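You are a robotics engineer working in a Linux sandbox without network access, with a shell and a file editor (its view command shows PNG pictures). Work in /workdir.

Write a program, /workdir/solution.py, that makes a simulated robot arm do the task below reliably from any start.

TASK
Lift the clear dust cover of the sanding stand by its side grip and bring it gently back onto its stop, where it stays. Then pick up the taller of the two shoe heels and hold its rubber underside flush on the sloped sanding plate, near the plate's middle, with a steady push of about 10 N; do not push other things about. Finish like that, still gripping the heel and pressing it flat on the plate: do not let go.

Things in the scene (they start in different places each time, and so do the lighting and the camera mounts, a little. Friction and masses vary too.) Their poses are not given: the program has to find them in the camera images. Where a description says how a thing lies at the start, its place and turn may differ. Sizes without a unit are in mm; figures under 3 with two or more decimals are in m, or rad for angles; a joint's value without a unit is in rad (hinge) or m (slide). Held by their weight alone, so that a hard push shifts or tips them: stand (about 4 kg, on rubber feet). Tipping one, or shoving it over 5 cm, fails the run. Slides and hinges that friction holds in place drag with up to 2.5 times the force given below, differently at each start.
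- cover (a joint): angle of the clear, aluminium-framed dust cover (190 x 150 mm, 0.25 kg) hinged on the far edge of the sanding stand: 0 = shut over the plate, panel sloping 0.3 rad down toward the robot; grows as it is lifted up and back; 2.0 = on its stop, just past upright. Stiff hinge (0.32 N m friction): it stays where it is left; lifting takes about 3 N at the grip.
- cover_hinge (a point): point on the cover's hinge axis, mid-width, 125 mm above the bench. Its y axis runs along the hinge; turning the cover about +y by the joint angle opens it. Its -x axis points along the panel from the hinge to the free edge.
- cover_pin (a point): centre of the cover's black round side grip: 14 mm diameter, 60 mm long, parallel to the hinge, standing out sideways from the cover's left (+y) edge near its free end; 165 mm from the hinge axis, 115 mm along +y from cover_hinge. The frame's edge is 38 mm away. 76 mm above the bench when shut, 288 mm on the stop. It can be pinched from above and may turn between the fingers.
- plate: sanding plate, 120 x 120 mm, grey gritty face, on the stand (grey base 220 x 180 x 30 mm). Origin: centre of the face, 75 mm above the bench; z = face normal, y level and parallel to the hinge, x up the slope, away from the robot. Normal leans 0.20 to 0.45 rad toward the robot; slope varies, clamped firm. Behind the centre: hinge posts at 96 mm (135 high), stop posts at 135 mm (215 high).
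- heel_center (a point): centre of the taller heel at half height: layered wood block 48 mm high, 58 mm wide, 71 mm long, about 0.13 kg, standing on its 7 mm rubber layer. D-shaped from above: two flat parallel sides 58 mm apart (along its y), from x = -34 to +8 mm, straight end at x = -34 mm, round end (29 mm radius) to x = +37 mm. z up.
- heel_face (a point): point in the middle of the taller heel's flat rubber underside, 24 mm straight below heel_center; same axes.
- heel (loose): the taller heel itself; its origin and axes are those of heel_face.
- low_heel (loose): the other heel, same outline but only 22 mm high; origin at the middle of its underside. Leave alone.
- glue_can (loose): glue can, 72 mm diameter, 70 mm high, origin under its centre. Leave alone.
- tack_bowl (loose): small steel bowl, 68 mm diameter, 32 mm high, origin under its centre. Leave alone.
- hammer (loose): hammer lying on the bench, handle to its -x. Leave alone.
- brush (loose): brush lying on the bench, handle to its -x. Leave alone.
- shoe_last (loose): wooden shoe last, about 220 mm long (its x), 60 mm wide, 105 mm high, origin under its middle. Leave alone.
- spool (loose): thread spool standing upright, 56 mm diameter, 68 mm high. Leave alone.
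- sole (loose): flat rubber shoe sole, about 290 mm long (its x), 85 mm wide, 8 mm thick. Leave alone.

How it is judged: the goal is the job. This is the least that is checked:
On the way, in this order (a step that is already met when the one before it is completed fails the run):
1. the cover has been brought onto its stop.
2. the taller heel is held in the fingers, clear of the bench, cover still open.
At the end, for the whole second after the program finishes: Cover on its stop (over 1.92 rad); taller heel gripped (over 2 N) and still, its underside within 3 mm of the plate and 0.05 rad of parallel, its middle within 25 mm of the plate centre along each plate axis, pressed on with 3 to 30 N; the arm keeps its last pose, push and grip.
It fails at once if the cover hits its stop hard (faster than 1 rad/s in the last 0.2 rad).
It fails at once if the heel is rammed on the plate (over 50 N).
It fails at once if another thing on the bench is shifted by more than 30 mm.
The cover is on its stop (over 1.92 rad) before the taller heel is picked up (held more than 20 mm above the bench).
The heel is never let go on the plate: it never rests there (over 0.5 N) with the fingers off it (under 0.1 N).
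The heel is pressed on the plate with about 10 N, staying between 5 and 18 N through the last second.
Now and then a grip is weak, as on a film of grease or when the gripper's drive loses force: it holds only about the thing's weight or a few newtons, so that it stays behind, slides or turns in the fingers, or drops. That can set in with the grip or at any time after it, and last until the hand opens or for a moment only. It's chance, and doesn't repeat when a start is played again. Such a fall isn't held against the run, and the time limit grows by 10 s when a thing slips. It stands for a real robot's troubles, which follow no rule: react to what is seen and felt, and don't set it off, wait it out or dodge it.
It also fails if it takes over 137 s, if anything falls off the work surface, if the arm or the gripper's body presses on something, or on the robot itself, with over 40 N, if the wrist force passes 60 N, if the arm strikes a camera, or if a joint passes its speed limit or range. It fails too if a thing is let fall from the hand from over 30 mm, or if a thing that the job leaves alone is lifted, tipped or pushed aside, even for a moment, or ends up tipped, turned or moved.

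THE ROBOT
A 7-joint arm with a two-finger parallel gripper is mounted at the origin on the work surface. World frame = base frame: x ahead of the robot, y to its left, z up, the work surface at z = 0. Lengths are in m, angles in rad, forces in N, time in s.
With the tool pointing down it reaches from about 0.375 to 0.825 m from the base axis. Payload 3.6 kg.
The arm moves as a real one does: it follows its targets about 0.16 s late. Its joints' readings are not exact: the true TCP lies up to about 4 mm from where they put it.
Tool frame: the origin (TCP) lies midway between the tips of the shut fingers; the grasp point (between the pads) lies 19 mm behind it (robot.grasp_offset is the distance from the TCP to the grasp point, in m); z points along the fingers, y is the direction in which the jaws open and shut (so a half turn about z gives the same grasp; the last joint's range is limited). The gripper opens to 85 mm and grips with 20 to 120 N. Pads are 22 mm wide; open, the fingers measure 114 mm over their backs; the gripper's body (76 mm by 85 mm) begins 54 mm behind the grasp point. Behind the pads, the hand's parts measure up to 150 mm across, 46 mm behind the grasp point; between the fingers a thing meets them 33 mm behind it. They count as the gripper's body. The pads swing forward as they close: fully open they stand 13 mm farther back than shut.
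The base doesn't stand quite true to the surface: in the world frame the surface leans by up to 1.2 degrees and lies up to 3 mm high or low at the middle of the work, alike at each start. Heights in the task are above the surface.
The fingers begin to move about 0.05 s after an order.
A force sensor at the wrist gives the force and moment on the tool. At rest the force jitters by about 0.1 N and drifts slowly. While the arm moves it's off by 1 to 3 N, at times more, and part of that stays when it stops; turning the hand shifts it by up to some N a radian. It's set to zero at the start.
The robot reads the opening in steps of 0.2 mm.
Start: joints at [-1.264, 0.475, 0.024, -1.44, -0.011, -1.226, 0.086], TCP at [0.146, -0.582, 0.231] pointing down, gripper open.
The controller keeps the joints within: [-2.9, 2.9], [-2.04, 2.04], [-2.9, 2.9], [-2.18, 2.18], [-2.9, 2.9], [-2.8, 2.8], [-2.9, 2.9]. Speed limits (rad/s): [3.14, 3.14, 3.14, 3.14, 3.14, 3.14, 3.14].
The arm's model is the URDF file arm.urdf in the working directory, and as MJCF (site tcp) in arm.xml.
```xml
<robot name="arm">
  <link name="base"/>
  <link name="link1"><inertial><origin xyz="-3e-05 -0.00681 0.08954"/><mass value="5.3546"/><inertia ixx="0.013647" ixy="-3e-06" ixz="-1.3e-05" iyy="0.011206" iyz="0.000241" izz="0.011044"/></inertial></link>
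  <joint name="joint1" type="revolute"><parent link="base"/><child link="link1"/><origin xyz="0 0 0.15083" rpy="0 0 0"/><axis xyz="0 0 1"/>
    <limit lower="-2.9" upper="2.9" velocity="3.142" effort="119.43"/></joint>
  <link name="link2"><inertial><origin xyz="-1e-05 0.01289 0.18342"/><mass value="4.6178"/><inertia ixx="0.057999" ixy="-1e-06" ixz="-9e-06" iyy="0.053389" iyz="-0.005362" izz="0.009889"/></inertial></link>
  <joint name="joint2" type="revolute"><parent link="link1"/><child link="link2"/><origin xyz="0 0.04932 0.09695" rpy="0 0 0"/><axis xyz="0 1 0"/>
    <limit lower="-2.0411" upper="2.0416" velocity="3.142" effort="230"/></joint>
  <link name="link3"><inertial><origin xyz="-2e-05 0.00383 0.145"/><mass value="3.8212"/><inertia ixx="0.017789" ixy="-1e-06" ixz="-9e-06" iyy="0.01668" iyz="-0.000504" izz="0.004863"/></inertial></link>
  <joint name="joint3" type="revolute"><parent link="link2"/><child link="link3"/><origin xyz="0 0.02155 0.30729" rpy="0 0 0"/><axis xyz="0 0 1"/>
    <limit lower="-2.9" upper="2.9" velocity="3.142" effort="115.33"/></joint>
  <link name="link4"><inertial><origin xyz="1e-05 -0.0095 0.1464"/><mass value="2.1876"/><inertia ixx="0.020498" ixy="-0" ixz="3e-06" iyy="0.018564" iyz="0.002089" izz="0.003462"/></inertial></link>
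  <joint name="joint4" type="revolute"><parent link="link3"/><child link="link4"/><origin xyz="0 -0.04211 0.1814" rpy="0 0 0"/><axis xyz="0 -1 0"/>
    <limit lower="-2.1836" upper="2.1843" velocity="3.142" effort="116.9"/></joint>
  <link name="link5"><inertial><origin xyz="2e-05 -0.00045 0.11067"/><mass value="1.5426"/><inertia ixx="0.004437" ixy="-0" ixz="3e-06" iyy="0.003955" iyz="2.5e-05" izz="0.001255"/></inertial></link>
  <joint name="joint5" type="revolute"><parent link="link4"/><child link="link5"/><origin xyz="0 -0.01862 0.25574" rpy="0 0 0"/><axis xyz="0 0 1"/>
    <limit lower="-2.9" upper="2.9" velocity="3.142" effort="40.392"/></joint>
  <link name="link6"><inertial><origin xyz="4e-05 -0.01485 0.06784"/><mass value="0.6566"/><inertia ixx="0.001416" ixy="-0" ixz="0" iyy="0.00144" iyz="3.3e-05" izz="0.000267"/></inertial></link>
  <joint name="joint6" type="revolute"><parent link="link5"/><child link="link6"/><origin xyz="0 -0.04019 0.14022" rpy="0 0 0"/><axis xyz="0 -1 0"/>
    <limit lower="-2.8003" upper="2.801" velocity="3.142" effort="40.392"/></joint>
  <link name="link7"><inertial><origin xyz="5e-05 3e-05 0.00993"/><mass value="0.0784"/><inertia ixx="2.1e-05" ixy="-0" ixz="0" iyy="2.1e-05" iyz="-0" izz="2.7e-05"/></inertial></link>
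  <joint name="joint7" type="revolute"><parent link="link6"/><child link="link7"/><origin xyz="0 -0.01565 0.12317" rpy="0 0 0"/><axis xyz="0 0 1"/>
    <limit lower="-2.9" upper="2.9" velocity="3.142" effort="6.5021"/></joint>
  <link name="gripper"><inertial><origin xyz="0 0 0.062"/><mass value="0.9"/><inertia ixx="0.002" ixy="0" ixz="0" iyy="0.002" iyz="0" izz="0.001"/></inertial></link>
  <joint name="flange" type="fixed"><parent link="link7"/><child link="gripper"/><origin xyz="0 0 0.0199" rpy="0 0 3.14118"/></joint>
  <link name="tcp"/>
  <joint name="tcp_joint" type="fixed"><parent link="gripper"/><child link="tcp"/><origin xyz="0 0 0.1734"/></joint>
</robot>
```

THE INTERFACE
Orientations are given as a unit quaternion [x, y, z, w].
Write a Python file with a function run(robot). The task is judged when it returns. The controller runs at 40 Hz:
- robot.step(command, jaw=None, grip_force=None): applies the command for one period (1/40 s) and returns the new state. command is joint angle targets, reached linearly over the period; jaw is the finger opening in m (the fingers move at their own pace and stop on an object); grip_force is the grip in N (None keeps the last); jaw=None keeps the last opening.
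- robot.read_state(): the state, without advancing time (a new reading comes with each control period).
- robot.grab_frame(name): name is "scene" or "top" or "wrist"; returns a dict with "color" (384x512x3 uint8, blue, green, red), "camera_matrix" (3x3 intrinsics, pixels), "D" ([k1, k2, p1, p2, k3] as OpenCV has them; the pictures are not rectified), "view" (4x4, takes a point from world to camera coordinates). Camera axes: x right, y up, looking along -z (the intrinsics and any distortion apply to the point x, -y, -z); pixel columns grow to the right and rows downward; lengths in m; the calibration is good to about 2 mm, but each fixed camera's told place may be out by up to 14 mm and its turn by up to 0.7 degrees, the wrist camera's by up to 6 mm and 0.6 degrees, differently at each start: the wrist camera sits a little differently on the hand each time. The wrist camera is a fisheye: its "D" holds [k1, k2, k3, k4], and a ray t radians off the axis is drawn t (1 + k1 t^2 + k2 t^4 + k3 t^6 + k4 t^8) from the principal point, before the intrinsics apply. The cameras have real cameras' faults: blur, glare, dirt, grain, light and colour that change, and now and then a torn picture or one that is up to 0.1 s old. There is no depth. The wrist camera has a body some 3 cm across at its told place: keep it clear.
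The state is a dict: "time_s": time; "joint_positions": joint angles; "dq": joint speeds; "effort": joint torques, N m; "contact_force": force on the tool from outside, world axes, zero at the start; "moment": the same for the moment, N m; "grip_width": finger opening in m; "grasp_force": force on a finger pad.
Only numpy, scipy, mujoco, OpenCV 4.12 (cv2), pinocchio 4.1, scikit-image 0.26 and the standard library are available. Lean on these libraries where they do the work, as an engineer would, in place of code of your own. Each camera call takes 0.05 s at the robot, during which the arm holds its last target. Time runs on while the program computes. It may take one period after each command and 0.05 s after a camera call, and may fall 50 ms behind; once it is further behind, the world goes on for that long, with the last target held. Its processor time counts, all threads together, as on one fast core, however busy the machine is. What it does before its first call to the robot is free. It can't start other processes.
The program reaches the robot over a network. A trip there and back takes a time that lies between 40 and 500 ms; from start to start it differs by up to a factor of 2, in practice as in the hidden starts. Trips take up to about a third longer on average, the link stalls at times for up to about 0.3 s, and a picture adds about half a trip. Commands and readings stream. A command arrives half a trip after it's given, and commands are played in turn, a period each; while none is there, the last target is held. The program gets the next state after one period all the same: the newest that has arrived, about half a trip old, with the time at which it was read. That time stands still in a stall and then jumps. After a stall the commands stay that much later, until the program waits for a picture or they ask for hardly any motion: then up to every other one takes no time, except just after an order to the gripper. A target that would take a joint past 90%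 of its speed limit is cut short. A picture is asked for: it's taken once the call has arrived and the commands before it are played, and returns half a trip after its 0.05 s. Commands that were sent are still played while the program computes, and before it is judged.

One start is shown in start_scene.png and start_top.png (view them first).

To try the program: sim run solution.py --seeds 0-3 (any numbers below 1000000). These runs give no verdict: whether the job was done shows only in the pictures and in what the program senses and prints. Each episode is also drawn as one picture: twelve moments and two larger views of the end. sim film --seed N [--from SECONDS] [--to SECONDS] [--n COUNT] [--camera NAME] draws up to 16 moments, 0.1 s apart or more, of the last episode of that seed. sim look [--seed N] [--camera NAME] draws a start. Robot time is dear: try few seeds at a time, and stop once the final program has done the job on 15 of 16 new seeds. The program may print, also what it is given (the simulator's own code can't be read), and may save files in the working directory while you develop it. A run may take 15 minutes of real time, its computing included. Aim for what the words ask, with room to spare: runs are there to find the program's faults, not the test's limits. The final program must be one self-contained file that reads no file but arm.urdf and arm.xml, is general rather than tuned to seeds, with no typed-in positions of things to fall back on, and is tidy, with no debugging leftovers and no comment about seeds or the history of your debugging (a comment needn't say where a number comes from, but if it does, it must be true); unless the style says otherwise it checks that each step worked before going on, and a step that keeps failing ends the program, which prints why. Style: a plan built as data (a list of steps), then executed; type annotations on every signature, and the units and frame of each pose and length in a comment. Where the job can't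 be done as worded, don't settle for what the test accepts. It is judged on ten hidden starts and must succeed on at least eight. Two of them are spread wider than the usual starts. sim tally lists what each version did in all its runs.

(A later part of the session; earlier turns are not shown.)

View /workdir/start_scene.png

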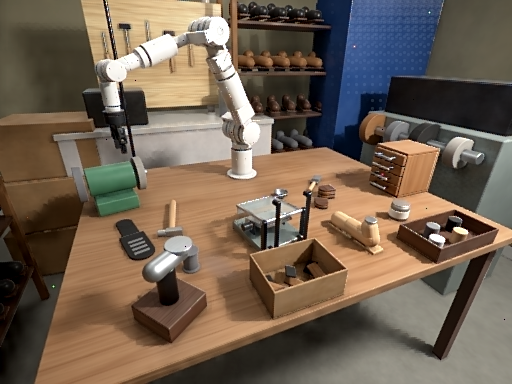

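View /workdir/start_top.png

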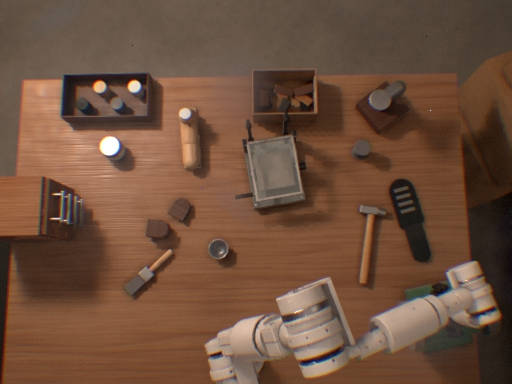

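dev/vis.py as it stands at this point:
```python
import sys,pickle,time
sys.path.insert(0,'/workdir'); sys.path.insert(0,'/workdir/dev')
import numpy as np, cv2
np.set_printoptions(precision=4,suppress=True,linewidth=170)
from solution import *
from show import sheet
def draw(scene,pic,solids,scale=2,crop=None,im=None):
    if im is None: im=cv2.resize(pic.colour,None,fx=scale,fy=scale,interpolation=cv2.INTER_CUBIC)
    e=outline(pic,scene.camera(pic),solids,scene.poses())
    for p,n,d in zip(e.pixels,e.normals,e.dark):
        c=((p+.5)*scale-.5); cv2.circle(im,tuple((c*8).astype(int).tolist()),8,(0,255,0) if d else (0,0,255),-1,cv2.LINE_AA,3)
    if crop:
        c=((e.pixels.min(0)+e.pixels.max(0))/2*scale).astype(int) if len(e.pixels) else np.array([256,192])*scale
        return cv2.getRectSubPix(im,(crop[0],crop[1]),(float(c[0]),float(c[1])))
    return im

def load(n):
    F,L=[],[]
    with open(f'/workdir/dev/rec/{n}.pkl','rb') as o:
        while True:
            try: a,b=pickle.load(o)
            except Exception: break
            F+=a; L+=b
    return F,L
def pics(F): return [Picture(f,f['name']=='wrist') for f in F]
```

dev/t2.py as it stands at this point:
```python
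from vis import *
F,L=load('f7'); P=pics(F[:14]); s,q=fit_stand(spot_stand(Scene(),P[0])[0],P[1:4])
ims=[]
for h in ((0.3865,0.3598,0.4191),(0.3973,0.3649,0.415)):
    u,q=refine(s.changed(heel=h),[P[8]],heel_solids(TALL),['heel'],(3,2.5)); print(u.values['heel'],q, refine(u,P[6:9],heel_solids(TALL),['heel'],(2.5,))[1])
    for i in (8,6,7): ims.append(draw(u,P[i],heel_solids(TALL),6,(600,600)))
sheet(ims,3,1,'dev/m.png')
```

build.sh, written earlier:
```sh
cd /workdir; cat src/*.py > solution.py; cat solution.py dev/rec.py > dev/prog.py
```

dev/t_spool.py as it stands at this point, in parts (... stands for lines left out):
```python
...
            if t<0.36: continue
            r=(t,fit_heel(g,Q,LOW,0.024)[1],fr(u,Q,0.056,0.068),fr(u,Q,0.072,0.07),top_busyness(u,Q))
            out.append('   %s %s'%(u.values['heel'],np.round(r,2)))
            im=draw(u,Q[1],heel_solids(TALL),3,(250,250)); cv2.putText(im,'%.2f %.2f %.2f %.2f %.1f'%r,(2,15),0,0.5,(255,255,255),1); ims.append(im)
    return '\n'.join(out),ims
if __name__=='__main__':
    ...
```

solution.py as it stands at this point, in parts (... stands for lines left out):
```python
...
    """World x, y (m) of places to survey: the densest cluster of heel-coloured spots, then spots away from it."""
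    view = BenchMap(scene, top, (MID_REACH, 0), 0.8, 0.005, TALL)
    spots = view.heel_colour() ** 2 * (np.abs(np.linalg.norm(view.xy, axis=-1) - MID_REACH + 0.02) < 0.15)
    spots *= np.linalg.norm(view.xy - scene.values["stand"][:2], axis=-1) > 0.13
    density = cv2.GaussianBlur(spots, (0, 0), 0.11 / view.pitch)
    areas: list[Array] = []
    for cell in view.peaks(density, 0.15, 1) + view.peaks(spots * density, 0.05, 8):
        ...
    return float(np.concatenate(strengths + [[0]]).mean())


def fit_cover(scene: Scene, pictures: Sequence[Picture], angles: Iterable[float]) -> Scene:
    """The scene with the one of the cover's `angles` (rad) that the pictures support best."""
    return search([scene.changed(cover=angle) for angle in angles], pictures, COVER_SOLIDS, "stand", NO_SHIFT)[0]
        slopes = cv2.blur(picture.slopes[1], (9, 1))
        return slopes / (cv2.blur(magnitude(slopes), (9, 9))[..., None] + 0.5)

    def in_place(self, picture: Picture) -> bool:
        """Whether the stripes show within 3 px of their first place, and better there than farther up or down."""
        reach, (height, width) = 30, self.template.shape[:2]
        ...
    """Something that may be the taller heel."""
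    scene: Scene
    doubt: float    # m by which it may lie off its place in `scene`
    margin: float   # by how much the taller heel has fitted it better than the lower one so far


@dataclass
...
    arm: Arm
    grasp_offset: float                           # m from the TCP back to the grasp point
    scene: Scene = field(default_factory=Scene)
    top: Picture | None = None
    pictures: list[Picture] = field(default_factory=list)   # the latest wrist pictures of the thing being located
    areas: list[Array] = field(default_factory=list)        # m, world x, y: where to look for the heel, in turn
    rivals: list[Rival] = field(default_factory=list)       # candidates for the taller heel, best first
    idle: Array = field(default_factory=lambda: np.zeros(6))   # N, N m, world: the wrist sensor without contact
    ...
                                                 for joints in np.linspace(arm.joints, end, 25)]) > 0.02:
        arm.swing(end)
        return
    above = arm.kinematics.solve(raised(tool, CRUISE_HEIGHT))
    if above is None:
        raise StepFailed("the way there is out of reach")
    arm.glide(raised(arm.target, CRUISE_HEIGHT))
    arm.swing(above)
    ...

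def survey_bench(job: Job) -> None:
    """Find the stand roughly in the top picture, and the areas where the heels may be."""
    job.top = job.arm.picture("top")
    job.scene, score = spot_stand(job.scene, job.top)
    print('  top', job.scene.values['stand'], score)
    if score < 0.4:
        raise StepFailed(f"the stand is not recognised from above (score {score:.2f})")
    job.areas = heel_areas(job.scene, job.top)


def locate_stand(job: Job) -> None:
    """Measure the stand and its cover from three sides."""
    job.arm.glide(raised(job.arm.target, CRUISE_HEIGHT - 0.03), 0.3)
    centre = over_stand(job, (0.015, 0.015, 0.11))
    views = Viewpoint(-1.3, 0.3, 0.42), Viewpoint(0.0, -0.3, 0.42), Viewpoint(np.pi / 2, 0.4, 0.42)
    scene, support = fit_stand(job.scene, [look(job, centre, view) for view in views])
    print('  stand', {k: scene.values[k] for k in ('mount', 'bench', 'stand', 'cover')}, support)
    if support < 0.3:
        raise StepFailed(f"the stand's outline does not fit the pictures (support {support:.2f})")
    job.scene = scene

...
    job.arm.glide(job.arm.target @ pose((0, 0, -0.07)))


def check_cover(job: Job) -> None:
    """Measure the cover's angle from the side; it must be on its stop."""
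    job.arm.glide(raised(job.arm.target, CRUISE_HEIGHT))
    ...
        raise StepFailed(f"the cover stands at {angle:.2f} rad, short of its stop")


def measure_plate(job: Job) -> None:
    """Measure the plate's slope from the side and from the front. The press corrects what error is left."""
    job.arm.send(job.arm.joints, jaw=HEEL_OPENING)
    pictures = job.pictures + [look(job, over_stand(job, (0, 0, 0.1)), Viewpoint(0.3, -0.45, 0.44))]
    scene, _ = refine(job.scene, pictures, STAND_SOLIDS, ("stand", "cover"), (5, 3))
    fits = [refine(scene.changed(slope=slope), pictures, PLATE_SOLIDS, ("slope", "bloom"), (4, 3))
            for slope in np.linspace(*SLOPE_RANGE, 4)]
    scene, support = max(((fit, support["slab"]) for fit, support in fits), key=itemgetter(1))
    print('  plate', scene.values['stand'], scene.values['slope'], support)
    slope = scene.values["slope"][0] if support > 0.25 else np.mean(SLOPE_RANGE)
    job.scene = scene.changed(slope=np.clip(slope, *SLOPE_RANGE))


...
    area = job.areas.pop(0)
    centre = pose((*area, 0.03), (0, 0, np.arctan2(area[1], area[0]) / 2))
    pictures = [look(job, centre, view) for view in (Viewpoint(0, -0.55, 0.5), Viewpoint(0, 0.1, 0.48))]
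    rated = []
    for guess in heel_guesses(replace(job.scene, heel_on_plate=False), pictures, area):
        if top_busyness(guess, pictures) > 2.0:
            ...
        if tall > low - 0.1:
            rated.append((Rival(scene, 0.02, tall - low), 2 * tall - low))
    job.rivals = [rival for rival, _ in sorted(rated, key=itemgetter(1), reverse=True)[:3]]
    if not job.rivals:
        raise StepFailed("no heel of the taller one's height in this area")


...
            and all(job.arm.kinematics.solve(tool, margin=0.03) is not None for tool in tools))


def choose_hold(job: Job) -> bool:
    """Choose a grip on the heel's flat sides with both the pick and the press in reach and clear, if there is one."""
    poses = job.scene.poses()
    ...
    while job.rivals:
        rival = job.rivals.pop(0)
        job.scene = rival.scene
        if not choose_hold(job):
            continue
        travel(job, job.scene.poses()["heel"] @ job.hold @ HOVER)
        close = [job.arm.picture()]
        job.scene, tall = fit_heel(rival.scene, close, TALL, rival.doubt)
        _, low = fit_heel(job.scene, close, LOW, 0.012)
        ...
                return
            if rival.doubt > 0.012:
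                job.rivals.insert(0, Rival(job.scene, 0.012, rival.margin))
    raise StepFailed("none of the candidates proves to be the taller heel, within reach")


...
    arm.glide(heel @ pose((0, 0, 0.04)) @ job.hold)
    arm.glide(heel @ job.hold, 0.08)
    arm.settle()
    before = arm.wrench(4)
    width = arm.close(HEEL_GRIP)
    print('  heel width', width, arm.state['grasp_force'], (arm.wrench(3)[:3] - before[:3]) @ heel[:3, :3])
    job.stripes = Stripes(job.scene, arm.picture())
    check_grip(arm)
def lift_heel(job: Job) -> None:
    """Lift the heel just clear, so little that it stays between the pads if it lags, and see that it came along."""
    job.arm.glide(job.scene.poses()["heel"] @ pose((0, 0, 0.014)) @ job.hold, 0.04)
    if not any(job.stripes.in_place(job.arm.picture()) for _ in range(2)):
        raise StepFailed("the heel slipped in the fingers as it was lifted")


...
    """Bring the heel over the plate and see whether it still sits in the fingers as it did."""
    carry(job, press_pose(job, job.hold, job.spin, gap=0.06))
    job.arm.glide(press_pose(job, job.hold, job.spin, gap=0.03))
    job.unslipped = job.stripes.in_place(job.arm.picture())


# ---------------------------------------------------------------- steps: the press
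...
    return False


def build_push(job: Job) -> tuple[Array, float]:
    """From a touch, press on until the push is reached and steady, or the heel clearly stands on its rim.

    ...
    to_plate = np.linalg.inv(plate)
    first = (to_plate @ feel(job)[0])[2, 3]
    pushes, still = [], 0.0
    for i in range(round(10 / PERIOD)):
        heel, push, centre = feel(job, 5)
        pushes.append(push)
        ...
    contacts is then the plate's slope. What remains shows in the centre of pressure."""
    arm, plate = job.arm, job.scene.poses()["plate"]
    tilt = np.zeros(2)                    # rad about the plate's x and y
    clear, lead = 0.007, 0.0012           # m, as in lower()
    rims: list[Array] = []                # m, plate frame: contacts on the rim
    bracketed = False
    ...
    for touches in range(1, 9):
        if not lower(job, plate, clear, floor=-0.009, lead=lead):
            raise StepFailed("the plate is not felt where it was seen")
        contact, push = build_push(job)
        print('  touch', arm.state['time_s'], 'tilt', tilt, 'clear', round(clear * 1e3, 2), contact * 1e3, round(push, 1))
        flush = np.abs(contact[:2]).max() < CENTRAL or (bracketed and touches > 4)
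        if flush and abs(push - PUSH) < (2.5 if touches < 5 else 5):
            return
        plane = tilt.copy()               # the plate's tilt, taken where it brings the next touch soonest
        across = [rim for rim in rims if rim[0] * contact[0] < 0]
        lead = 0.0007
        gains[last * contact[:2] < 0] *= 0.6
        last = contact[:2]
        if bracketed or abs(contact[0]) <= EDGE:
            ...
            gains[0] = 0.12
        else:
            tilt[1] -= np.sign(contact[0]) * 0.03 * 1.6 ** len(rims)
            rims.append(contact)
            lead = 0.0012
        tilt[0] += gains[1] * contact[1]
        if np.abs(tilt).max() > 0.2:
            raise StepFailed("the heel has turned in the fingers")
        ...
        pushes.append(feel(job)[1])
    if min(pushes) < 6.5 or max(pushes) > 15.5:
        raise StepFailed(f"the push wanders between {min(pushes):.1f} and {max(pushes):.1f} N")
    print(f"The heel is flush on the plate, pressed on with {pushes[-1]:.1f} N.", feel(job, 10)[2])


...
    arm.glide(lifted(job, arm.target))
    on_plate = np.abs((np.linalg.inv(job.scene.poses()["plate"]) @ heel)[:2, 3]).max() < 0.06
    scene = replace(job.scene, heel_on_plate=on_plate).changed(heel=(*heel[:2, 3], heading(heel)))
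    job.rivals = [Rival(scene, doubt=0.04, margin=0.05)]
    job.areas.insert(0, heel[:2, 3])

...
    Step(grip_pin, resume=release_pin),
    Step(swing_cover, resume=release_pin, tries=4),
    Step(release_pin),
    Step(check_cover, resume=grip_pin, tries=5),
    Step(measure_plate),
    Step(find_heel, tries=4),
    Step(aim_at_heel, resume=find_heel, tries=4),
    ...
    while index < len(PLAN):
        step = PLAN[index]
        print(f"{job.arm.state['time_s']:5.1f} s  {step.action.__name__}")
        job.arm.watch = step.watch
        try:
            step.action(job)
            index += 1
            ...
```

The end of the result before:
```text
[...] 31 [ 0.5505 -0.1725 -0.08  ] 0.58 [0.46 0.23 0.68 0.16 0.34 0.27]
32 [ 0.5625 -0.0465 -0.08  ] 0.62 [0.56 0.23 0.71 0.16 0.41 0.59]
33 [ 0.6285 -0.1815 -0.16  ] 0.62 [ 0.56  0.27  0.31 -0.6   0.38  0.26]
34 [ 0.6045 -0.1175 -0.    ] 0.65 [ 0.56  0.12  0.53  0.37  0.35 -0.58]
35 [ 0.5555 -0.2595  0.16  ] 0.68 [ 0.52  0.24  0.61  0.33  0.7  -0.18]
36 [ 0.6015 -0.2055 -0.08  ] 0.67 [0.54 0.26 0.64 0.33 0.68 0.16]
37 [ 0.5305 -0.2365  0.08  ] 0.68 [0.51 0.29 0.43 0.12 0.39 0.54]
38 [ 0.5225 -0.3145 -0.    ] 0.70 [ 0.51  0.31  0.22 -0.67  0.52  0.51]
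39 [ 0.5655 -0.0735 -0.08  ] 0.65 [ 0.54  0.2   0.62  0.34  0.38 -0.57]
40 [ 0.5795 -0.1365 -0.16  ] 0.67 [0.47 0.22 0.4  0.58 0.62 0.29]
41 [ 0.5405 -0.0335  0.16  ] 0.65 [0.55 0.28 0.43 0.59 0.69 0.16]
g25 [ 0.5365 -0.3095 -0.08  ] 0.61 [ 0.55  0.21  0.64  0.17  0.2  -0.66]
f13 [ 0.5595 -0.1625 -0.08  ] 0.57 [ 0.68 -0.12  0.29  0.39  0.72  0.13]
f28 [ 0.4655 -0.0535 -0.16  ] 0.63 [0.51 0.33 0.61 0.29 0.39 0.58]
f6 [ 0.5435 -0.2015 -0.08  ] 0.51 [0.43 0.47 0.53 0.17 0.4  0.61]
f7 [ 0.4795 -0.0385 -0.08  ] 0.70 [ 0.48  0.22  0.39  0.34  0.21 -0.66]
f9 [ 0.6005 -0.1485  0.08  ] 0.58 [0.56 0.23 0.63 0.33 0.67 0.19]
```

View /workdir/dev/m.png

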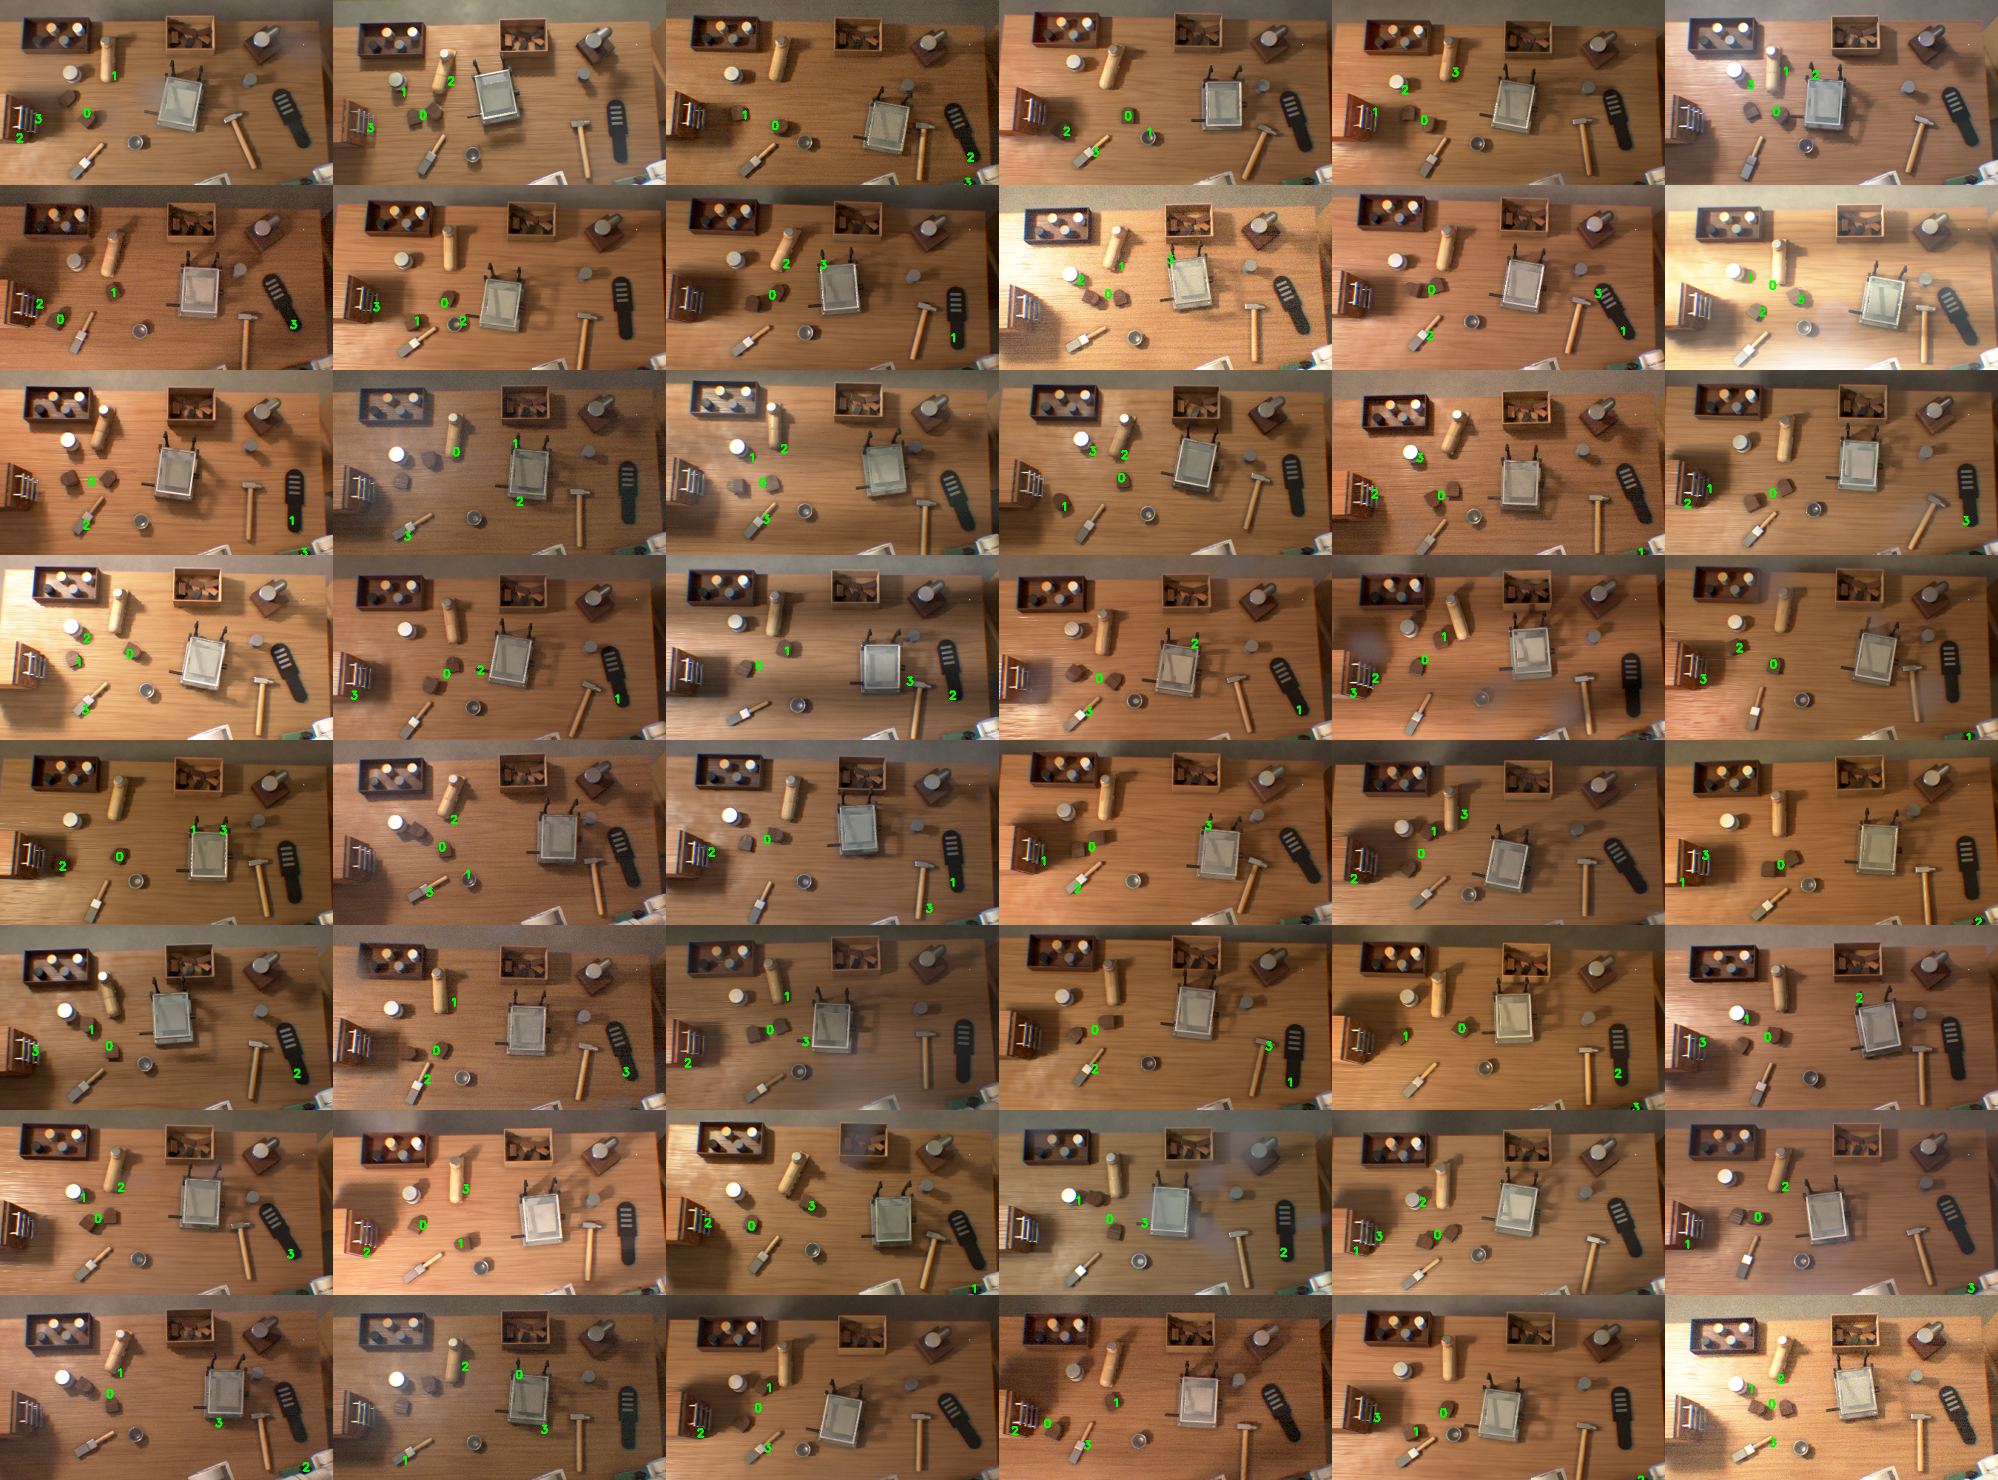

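```bash
cd /workdir && grep -E "^seed [0-9]+:|touch |plate \[|The heel is|stripes|  hold [-0-9]" dev/all_runs.txt | tail -125 | cut -c1-130
```

```text
      stripes -1 0.34 0.3
      stripes 20 0.32 0.33
      touch 0.003878030330603827 0.023594560170484863
      hold 0.08 0.0 0.0
      touch 0.02502285351250836 3.8384615761367225
      hold 0.08 0.0 0.0
      hold 0.08 0.0 0.0
      stripes 0 0.8 0.42
      stripes -1 0.43 0.31
      stripes -1 0.43 0.3
      touch 0.003857087187542049 0.29862238699825533
      hold 0.08 0.0 0.0
      stripes -1 0.76 0.51
      stripes -2 0.27 0.25
      stripes -2 0.27 0.26
      touch 0.003967251710224866 0.4089095499791621
seed 3: ran (80.43 s, 4.48 s of it while the program computed)
      plate [ 0.5288 -0.2775  0.0159] [(array([0.2164]), array([-0.0082]), 0.82), (array([0.2186]), array([-0.0082]), 0.82), (arra
      hold 0.24 3.141592653589793 0.5
      hold 0.0 3.141592653589793 0.0
      hold 0.0 0.0 0.0
seed 4: ran (71.48 s, 2.83 s of it while the program computed)
      plate [ 0.5499 -0.1039 -0.1895] [(array([0.3622]), array([-0.0101]), 0.71), (array([0.3641]), array([-0.01]), 0.72), (array(
      hold 0.0 3.141592653589793 0.0
      stripes 0 0.93 0.33
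      stripes -1 0.79 0.37
      touch 56.5583 tilt [0. 0.] clear 7.0 [-31.2861  14.1838   3.2738] 12.3
      touch 59.55 tilt [0.0028 0.04  ] clear 5.06 [27.7439  8.7905  2.5951] 12.7
      touch 62.175 tilt [0.0046 0.0112] clear 3.25 [-31.6712   6.4176   3.4043] 7.4
      touch 65.2 tilt [0.0059 0.0207] clear 3.67 [ 24.1329 -15.5948   2.4793] 10.4
      touch 69.0667 tilt [0.0028 0.0135] clear 3.66 [-10.8477  24.1312   3.2821] 11.3
    The heel is flush on the plate, pressed on with 11.2 N. [ 0.0101 -0.0265  0.    ]
seed 3: ran (98.52 s, 2.87 s of it while the program computed)
      plate [ 0.5287 -0.2775  0.0167] [(array([0.2146]), array([-0.0078]), 0.81), (array([0.2164]), array([-0.0078]), 0.82), (arra
      hold 0.0 0.0 0.0
      stripes 0 0.93 0.7
      stripes -1 0.27 0.18
      touch 72.9 tilt [0. 0.] clear 7.0 [  8.858  -19.3926   5.2014] 14.8
      touch 80.2083 tilt [-0.0039 -0.0013] clear 5.65 [17.4056 18.3379  5.038 ] 9.3
      touch 91.175 tilt [-0.0017 -0.0039] clear 5.51 [-13.5926 -21.4947   5.1109] 11.9
      touch 95.875 tilt [-0.0032 -0.0027] clear 5.5 [-1.4825  9.5928  5.0536] 9.7
    The heel is flush on the plate, pressed on with 9.6 N. [-0.001   0.0094  0.    ]
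seed 5: ran (83.52 s, 3.01 s of it while the program computed)
      plate [ 0.5479 -0.0186 -0.1158] [(array([0.2174]), array([-0.0099]), 0.79), (array([0.2185]), array([-0.0098]), 0.79), (arra
      hold 0.0 0.0 0.0
      stripes 0 0.9 0.33
      stripes -1 0.56 0.25
      touch 61.25 tilt [0. 0.] clear 7.0 [-27.2066 -20.5671   4.5373] 11.8
      touch 65.0 tilt [-0.0041  0.03  ] clear 5.96 [30.6129 -0.5805  3.3789] 7.9
      touch 68.925 tilt [-0.0042  0.0186] clear 4.25 [ 1.3378 23.7525  4.0114] 11.0
      touch 76.4167 tilt [-0.0014  0.0184] clear 4.54 [ -9.0361 -21.2035   4.3071] 10.5
      touch 80.9583 tilt [-0.0029  0.0192] clear 4.48 [-2.7495 -0.2182  4.1654] 10.0
    The heel is flush on the plate, pressed on with 10.0 N. [-0.0044 -0.      0.    ]
seed 30: ran (106.87 s, 3.25 s of it while the program computed)
      plate [ 0.6133 -0.075   0.017 ] [(array([0.3803]), array([-0.0192]), 0.7), (array([0.3779]), array([-0.0194]), 0.7), (array(
      hold 0.0 3.141592653589793 0.0
      stripes 0 0.86 0.5
      stripes -1 0.71 0.41
      hold 0.0 3.141592653589793 0.0
      stripes 0 0.88 0.48
      stripes -1 0.78 0.43
      touch 97.15 tilt [0. 0.] clear 7.0 [34.3694 19.9833  4.1497] 9.1
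      touch 100.5167 tilt [ 0.004 -0.03 ] clear 5.57 [-31.4085   2.7612   2.8732] 10.5
      touch 104.3583 tilt [ 0.0045 -0.0184] clear 3.76 [ -1.1454 -13.4418   3.6438] 9.3
    The heel is flush on the plate, pressed on with 9.4 N. [0.002  0.0151 0.    ]
seed 6: ran (117.12 s, 4.74 s of it while the program computed)
      plate [ 0.5436 -0.1986 -0.0602] [0.4691] 0.8480413657211611
      hold 0.0 0.0 0.0
      stripes 0 0.31 0.28
      stripes -5 0.33 0.37
      hold 0.0 0.0 0.0
      stripes -5 0.3 0.35
      stripes -3 0.34 0.33
      hold 0.0 0.0 0.0
      stripes 2 0.31 0.21
      stripes 23 0.09 0.19
      touch 99.7667 tilt [0. 0.] clear 7.0 [-30.2619 -15.4391   0.7408] 11.4
      touch 102.7417 tilt [-0.002  0.03 ] clear 2.15 [30.1679 -5.1004  0.4719] 6.8
      touch 106.6167 tilt [-0.0027  0.0041] clear 0.91 [-1.3977 18.5738  0.7099] 14.6
      touch 110.7167 tilt [-0.0012  0.0043] clear 1.11 [-6.0839  0.0066  0.7656] 12.9
      touch 114.5917 tilt [-0.0012  0.005 ] clear 1.07 [-0.7301 -6.7562  0.7495] 15.0
    The heel is flush on the plate, pressed on with 15.0 N. [ 0.0001 -0.0073  0.    ]
seed 7: ran (76.61 s, 3.73 s of it while the program computed)
      plate [ 0.4773 -0.0376 -0.1199] [0.2791] 0.7840645720174373
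      hold 0.16 0.0 0.0
      stripes -13 0.04 0.55
      stripes -13 0.1 0.51
      hold 0.16 0.0 0.0
      stripes 0 0.93 0.46
      stripes 0 0.72 0.34
      touch 70.1083 tilt [0. 0.] clear 7.0 [-6.582  22.0785  3.3381] 18.4
      touch 74.1917 tilt [0.0029 0.0008] clear 3.75 [ -2.9855 -13.993    3.1883] 10.9
    The heel is flush on the plate, pressed on with 10.9 N. [-0.0038 -0.0138  0.    ]
seed 9: ran (76.37 s, 2.88 s of it while the program computed)
      plate [ 0.5824 -0.1584  0.1099] [0.3679] 0.7799051155133796
      hold 0.0 0.0 0.0
      stripes 0 0.8 0.42
      stripes 0 0.58 0.21
      touch 58.7083 tilt [0. 0.] clear 7.0 [  8.0386 -19.8534   3.6183] 17.5
      touch 62.6333 tilt [-0.0026 -0.001 ] clear 4.02 [  8.926  -15.1361   3.5368] 12.6
      touch 66.3583 tilt [-0.0045 -0.002 ] clear 3.87 [  2.1837 -26.3203   3.5674] 12.8
      touch 70.1333 tilt [-0.008  -0.0023] clear 3.87 [ 13.5995 -15.7526   3.5124] 12.8
      touch 73.9333 tilt [-0.01   -0.0039] clear 3.75 [  7.3245 -19.5581   3.557 ] 12.9
    The heel is flush on the plate, pressed on with 13.0 N. [ 0.0069 -0.0193  0.    ]
seed 13: ran (86.75 s, 4.41 s of it while the program computed)
      plate [ 0.5415 -0.1737 -0.1016] [0.2213] 0.8356216501383809
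      hold 0.0 3.141592653589793 0.0
      hold 0.0 3.141592653589793 0.0
      stripes 0 0.96 0.47
      stripes -1 0.81 0.43
      touch 79.75 tilt [0. 0.] clear 7.0 [ 10.6254 -15.1195   3.9981] 15.9
      touch 84.2 tilt [-0.002  -0.0013] clear 4.38 [-1.8791 19.2313  3.8699] 9.1
    The heel is flush on the plate, pressed on with 9.0 N. [ 0.0033 -0.0199  0.    ]
seed 25: stopped at 36.73 s: the force at the wrist passed 60 N (36.73 s, 1.57 s of it while the program computed)
seed 28: ran (70.78 s, 3.59 s of it while the program computed)
      plate [ 0.4714 -0.0708 -0.2039] [0.2266] 0.84095981259361
      hold 0.16 3.141592653589793 0.5
      stripes 0 0.79 0.49
      stripes -1 0.5 0.37
      touch 57.45 tilt [0. 0.] clear 7.0 [-31.5899  -5.0853   3.2067] 11.7
      touch 60.825 tilt [-0.0007  0.03  ] clear 4.62 [45.7644 -6.1331  1.8352] 10.6
      touch 64.425 tilt [-0.0015  0.0177] clear 2.97 [ 2.8766 22.0947  2.7784] 8.9
      touch 68.375 tilt [0.0003 0.0174] clear 3.23 [-3.6378 -1.8126  2.9104] 9.3
    The heel is flush on the plate, pressed on with 9.3 N. [0.0036 0.0009 0.    ]
seed 25: ran (11.81 s, 1.54 s of it while the program computed)
```

```bash
cd /workdir && cat > dev/t_can.py <<'E'
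from vis import *
from t_spool import round_solids
ims=[]
for n,ix,h in (('f13',(10,11),(0.6224,0.2804,-2.9544)),('f28',(6,7),(0.624,0.2963,2.6724)),('e30',(6,7),(0.6038,0.311,3.03)),('f7',(6,7),(0.3965,0.3645,0.415))):
    F,L=load(n); P=pics(F[:14]); s,q=fit_stand(spot_stand(Scene(),P[0])[0],P[1:4]); Q=[P[i] for i in ix]
    so=round_solids(0.072,0.07)
    u,q=search([s.changed(heel=(x,y,0)) for x in (0.6,0.66) for y in (0.38,0.44)],Q,so,'heel',shift_grid(0.05,0.003))
    u,q=refine(u,Q,so,['heel'],(5,3)); s=s.changed(heel=h)
    rel=(np.linalg.inv(s.poses()['heel'])@u.poses()['heel'])[:2,3]; print(n,u.values['heel'],q.overall,rel,np.hypot(*rel))
    ims.append(draw(u,Q[1],so,2,(600,500)))
    ims.append(cv2.resize(P[ix[1]+2].colour,(600,500)))
sheet(ims,4,0.8,'dev/m.png')
E
python3 dev/t_can.py
```

View /workdir/dev/m.png

```text
f13 [ 0.6416  0.4184 -0.0266] 0.6299357336532566 [-0.0445 -0.132 ] 0.13932571137156902
f28 [ 0.6416  0.4138 -0.0016] 0.40145014539274726 [ 0.0375 -0.1127] 0.11878737325075509
e30 [ 0.6661  0.4048 -0.0787] 0.5070240543150539 [-0.0515 -0.1001] 0.11256118024461689
f7 [ 0.6764  0.4191 -0.047 ] 0.6497200756502577 [ 0.2782 -0.0629] 0.28518666199168574
```

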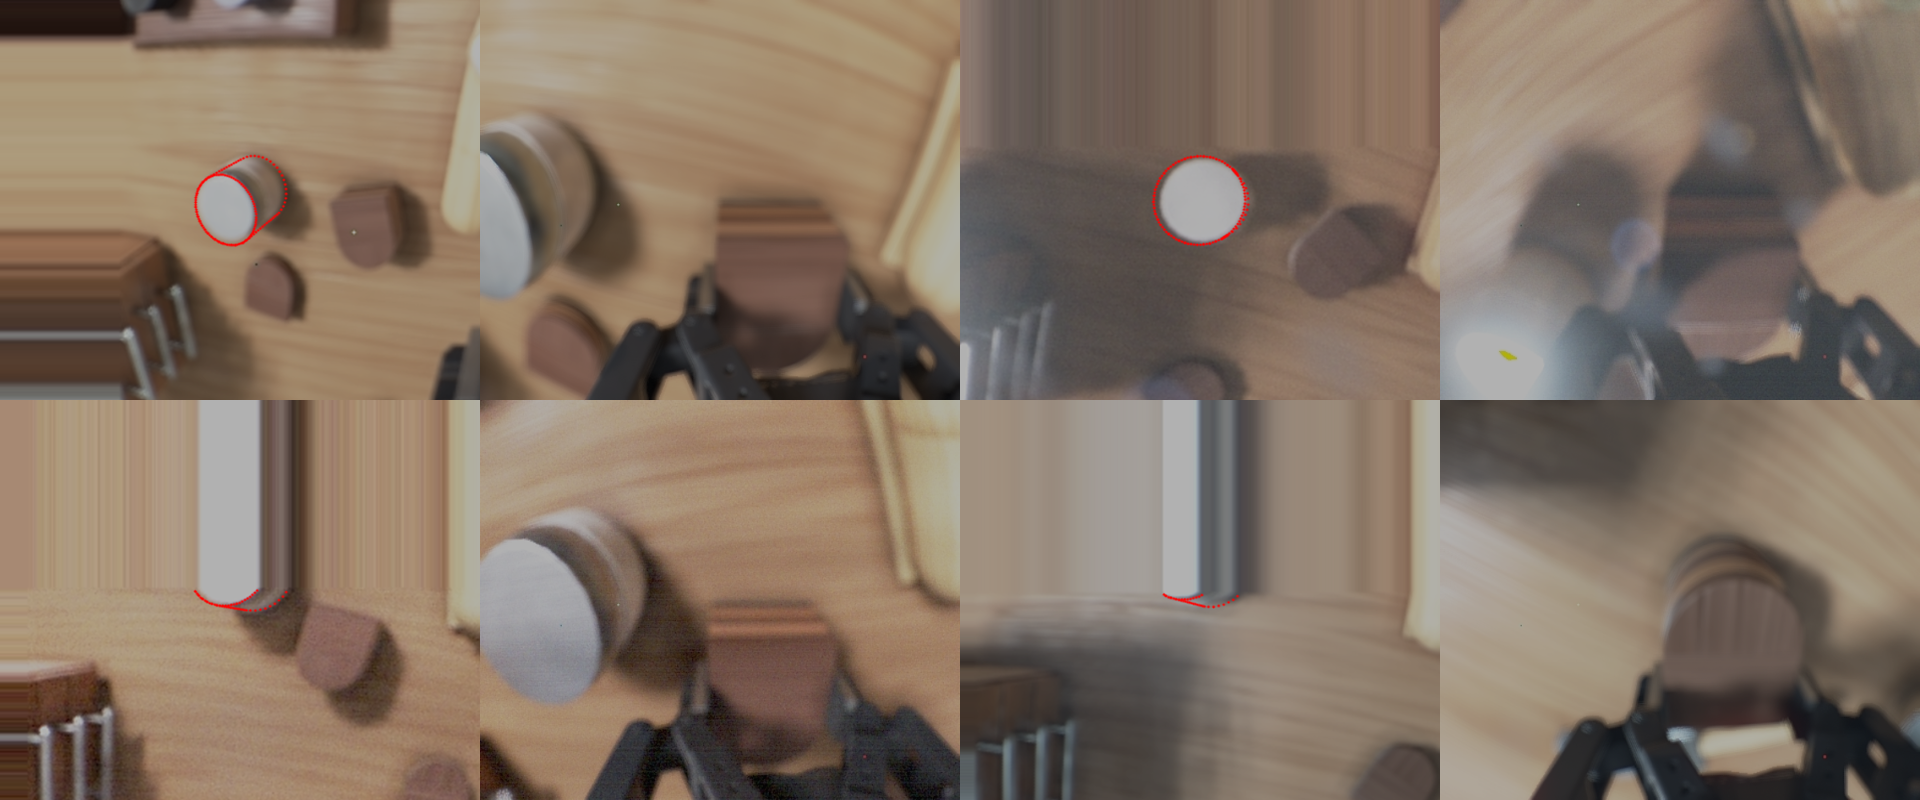

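```bash
cd /workdir && python3 - <<'E'
import re
def edit(p,pairs):
    s=open(p).read()
    for a,b in pairs:
        assert s.count(a)==1,(p,a,s.count(a))
        s=s.replace(a,b)
    s=re.sub(r"\n *(if i % 40 == 39: )?print\('  .*","",s)
    open(p,'w').write(s)
s=open('src/c_find.py').read()
edit('src/c_find.py',[
('''    spots *= np.linalg.norm(view.xy - scene.values["stand"][:2], axis=-1) > 0.13
''','''    spots *= np.linalg.norm(view.xy - apply(scene.poses()["stand"], (0.03, 0, 0))[:2], axis=-1) > 0.16
'''),
(s[s.index('    def in_place'):],'''    def match(self, picture: Picture) -> tuple[float, float]:
        """How well (up to 1) the stripes show within 3 px of their first place, and how well farther up or down."""
        reach, (height, width) = 30, self.template.shape[:2]
        strip = self.layers(picture)[self.top - reach:self.top + height + reach, self.left:self.left + width]
        scores = cv2.matchTemplate(strip, self.template, cv2.TM_CCOEFF_NORMED)[:, 0]
        near = np.abs(np.arange(len(scores)) - reach) <= 3
        return float(scores[near].max()), float(scores[~near].max())


'''),
('''def fit_cover(''','''def heel_merit(guess: Scene, pictures: Sequence[Picture], reach: float) -> tuple[Scene, float]:
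    """Best pose within `reach` (m) of the guess for the taller heel, and its merit: its support plus its lead over
    the lower heel. The taller heel earns about 0.7 to 1.1, other things under 0.5."""
    scene, tall = fit_heel(guess, pictures, TALL, reach)
    if tall < 0.38 or top_busyness(scene, pictures) > 2.0:
        return scene, 0.0
    return scene, 2 * tall - fit_heel(scene, pictures, LOW, 0.024)[1]


def fit_cover('''),
])
edit('src/d_arm.py',[])
s=open('src/e_job.py').read()
cut=lambda a,b:s[s.index(a):s.index(b)]
edit('src/e_job.py',[
('''    margin: float   # by how much the taller heel has fitted it better than the lower one so far
''','''    merit: float    # as heel_merit() gives it
'''),
('''    top: Picture | None = None
    pictures: list[Picture] = field(default_factory=list)   # the latest wrist pictures of the thing being located
''','''    retries: int = 0                              # how often the present step has failed
    side_view: Picture | None = None              # of the stand with its cover open
'''),
('''    above = arm.kinematics.solve(raised(tool, CRUISE_HEIGHT))
    if above is None:
''','''    outward = np.r_[tool[:2, 3], 0] / np.hypot(*tool[:2, 3])
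    tops = (arm.kinematics.solve(pose(-pull * outward) @ raised(tool, CRUISE_HEIGHT)) for pull in (0, 0.03, 0.06))
    above = next((joints for joints in tops if joints is not None), None)
    if above is None:
'''),
('''    job.top = job.arm.picture("top")
    job.scene, score = spot_stand(job.scene, job.top)
''','''    top = job.arm.picture("top")
    job.scene, score = spot_stand(job.scene, top)
'''),
('heel_areas(job.scene, job.top)','heel_areas(job.scene, top)'),
('''    centre = over_stand(job, (0.015, 0.015, 0.11))
''','''    centre = over_stand(job, (0.015, 0.015, 0.11)) @ pose(turn=(0, 0, -0.2 * job.retries))
'''),
('    if support < 0.3:\n','    if support < 0.38 - 0.02 * job.retries:\n'),
(cut('def check_cover','def measure_plate'),'''def measure_cover(job: Job) -> None:
    """Measure the cover's angle from the side."""
    job.arm.glide(raised(job.arm.target, CRUISE_HEIGHT))
    view = Viewpoint(np.pi / 2 + 0.2 - 0.35 * job.retries, 0.55, 0.46)
    picture = look(job, over_stand(job, (0.01, 0, 0.14)), view)
    scene = fit_cover(job.scene, [picture], np.arange(0, STOP_ANGLE + 0.01, 0.04))
    scene, _ = refine(scene, [picture], STAND_SOLIDS, ("stand", "cover"), (8, 5))
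    scene = fit_cover(scene, [picture], np.arange(0, STOP_ANGLE + 0.01, 0.02))
    scene, support = refine(scene, [picture], STAND_SOLIDS, ("stand", "cover"), (5, 3))
    if support.weakest < 0.36:
        raise StepFailed(f"the cover's outline does not fit the picture (support {support.weakest:.2f})")
    job.scene, job.side_view = scene, picture


def check_cover(job: Job) -> None:
    """The cover must be on its stop."""
    angle = job.scene.values["cover"][0]
    if angle < STOP_ANGLE - 0.05:
        raise StepFailed(f"the cover stands at {angle:.2f} rad, short of its stop")


'''),
('job.pictures + [look(job, over_stand(job, (0, 0, 0.1)), Viewpoint(0.3, -0.45, 0.44))]','[job.side_view, look(job, over_stand(job, (0, 0, 0.1)), Viewpoint(0.3, -0.45, 0.44))]'),
('(fit, support["slab"])','(fit, support.overall)'),
('np.clip(slope, *SLOPE_RANGE)','np.clip(slope, SLOPE_RANGE[0] - 0.03, SLOPE_RANGE[1] + 0.03)'),
(cut('    rated = []','    if not job.rivals:\n        raise StepFailed("no heel of'),'''    rated = [heel_merit(guess, pictures, 0.008)
             for guess in heel_guesses(replace(job.scene, heel_on_plate=False), pictures, area)]
    job.rivals = [Rival(scene, 0.02, merit) for scene, merit in sorted(rated, key=itemgetter(1), reverse=True)
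                  if merit > 0.47]
'''),
(cut('        close = [job.arm.picture()]','    raise StepFailed("none of the'),'''        job.scene, merit = heel_merit(rival.scene, [job.arm.picture()], rival.doubt)
        change = job.scene.values["heel"] - rival.scene.values["heel"]
        if merit > 0.35 and merit + rival.merit > 1.05:
            if abs(wrap(change[2])) < 0.2 and np.hypot(*change[:2]) < 0.015:
                return
            if rival.doubt > 0.012:
                job.rivals.insert(0, Rival(job.scene, 0.012, rival.merit))
'''),
('''    before = arm.wrench(4)
    width = arm.close(HEEL_GRIP)
''','''    arm.close(HEEL_GRIP)
'''),
('''    if not any(job.stripes.in_place(job.arm.picture()) for _ in range(2)):
''','''    matches = (job.stripes.match(job.arm.picture()) for _ in range(2))
    if all(moved > max(0.4, stayed + 0.12) for stayed, moved in matches):
'''),
('''    job.unslipped = job.stripes.in_place(job.arm.picture())
''','''    stayed, moved = job.stripes.match(job.arm.picture())
    job.unslipped = stayed > max(0.25, moved + 0.03)
'''),
('    for i in range(round(10 / PERIOD)):','    for _ in range(round(10 / PERIOD)):'),
('clear, lead = 0.007, 0.0012           # m, as in lower()','clear, lead = 0.008, 0.001            # m, as in lower()'),
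('''        if flush and abs(push - PUSH) < (2.5 if touches < 5 else 5):
''','''        if flush and abs(push - PUSH) < (2.5 if touches < 4 else 4.5):
'''),
('''        lead = 0.0007
''','''        lead = np.clip(lead * 0.8 * PUSH / push, 0.0004, 0.0007)
'''),
('''            rims.append(contact)
            lead = 0.0012
''','''            rims.append(contact)
            lead = 0.001
'''),
(''' N.", feel(job, 10)[2])''',''' N.")'''),
('doubt=0.04, margin=0.05','doubt=0.04, merit=0.7'),
('''    Step(check_cover, resume=grip_pin, tries=5),
''','''    Step(measure_cover),
    Step(check_cover, resume=grip_pin, tries=5),
'''),
('''        job.arm.watch = step.watch
''','''        job.arm.watch, job.retries = step.watch, failures[index]
'''),
])
E
cat >> dev/rec.py <<'E'
def _spy(name,show):
    f=globals()[name]
    def g(*a,**k):
        r=f(*a,**k); print('   ',name,show(r,*a)); return r
    globals()[name]=g
_spy('spot_stand',lambda r,*a:(r[0].values['stand'],round(r[1],2)))
_spy('fit_stand',lambda r,*a:([r[0].values[k] for k in ('mount','bench','stand','cover')],round(r[1],2)))
_spy('heel_merit',lambda r,*a:(r[0].values['heel'],round(r[1],2)))
_spy('choose_hold',lambda r,j:(r,j.hold[:3,2],round(j.spin,2),'cover',j.scene.values['cover'],'stand',j.scene.values['stand'],'slope',j.scene.values['slope']))
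_spy('build_push',lambda r,j:(round(j.arm.state['time_s'],1),r[0]*1e3,round(r[1],1)))
_spy('lower',lambda r,j,*a:(r,round(j.arm.state['time_s'],1)))
_m=Stripes.match
def _mm(s,p):
    r=_m(s,p); print('    stripes %.2f %.2f'%r); return r
Stripes.match=_mm
E
sh dev/build.sh; grep -n "print" solution.py; awk 'length>120{print FILENAME": "FNR}' src/*.py; python3 -m pyflakes solution.py 2>&1 | head
cat > dev/t2.py <<'E'
from vis import *
for n,ix in {'c0':0,'d4':0,'e3':0,'e5':0,'e30':0,'f6':0,'f7':0,'f9':0,'f13':(10,11,12),'f28':0}.items():
    a,b,c=ix or (6,7,8)
    F,L=load(n); P=pics(F[:c+1]); s,q=fit_stand(spot_stand(Scene(),P[0])[0],P[1:4]); picture=P[4]
    t=time.process_time()
    scene = fit_cover(s, [picture], np.arange(0, STOP_ANGLE + 0.01, 0.04))
    scene, _ = refine(scene, [picture], STAND_SOLIDS, ("stand", "cover"), (8, 5))
    scene = fit_cover(scene, [picture], np.arange(0, STOP_ANGLE + 0.01, 0.02))
    scene, support = refine(scene, [picture], STAND_SOLIDS, ("stand", "cover"), (5, 3))
    t1=time.process_time()
    K=Kinematics(); xy=K.forward(L[F[c+1]['i']-1][0])[:2,3]
    R=sorted([heel_merit(g,[P[a],P[b]],0.008) for g in heel_guesses(scene,[P[a],P[b]],xy)],key=lambda r:-r[1]); t2=time.process_time()
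    print(n,scene.values['cover'],scene.values['stand']-s.values['stand'],round(support.weakest,2),np.round([r[1] for r in R],2),round(heel_merit(R[0][0],[P[c]],0.02)[1],2),'%.2f %.2f %.2f'%(t1-t,t2-t1,time.process_time()-t2))
E
python3 dev/t2.py
```

```text
1292:    print(f"The heel is flush on the plate, pressed on with {pushes[-1]:.1f} N.")
1374:        print(f"{job.arm.state['time_s']:5.1f} s  {step.action.__name__}")
1381:            print(f"         failed: {failure}")
1388:            print(f"Giving up: could not recover, because {failure}.")
1391:            print(f"Giving up: {step.action.__name__} failed {failures[index]} times.")
src/b_vision.py: 61
src/c_find.py: 84
c0 [1.9673] [-0.0007  0.0013 -0.0052] 0.51 [0.77 0.46 0.   0.   0.  ] 0.68 0.27 1.88 0.34
d4 [1.9963] [-0.0004  0.0006 -0.0008] 0.62 [0.99 0.4  0.   0.   0.  ] 0.95 0.19 2.04 0.36
e3 [1.9946] [-0.0005  0.0003 -0.0057] 0.57 [0.92 0.09 0.   0.   0.  ] 0.53 0.31 1.90 0.34
e5 [1.9903] [-0.0002  0.001  -0.0033] 0.56 [0.89 0.36 0.   0.   0.  ] 1.07 0.30 1.94 0.35
e30 [1.9995] [-0.0006  0.0005 -0.0051] 0.67 [0.97 0.24 0.   0.   0.  ] 0.72 0.30 1.99 0.39
f6 [2.0066] [-0.0005  0.0018  0.0006] 0.48 [0.92 0.44 0.   0.   0.  ] 0.87 0.28 2.20 0.38
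f7 [1.9969] [-0.      0.0004 -0.0001] 0.61 [1.1 0.  0.  0.  0. ] 0.86 0.21 0.86 0.19
f9 [1.9909] [-0.0004  0.0004  0.0002] 0.59 [0.83 0.   0.   0.   0.  ] 0.74 0.15 0.86 0.18
f13 [1.9917] [-0.0001 -0.0002 -0.0034] 0.56 [1.06 0.05 0.   0.   0.  ] 1.03 0.15 1.06 0.24
f28 [1.996] [-0.0003  0.0011 -0.0036] 0.62 [0.66 0.34 0.   0.   0.  ] 0.65 0.34 1.82 0.33
```

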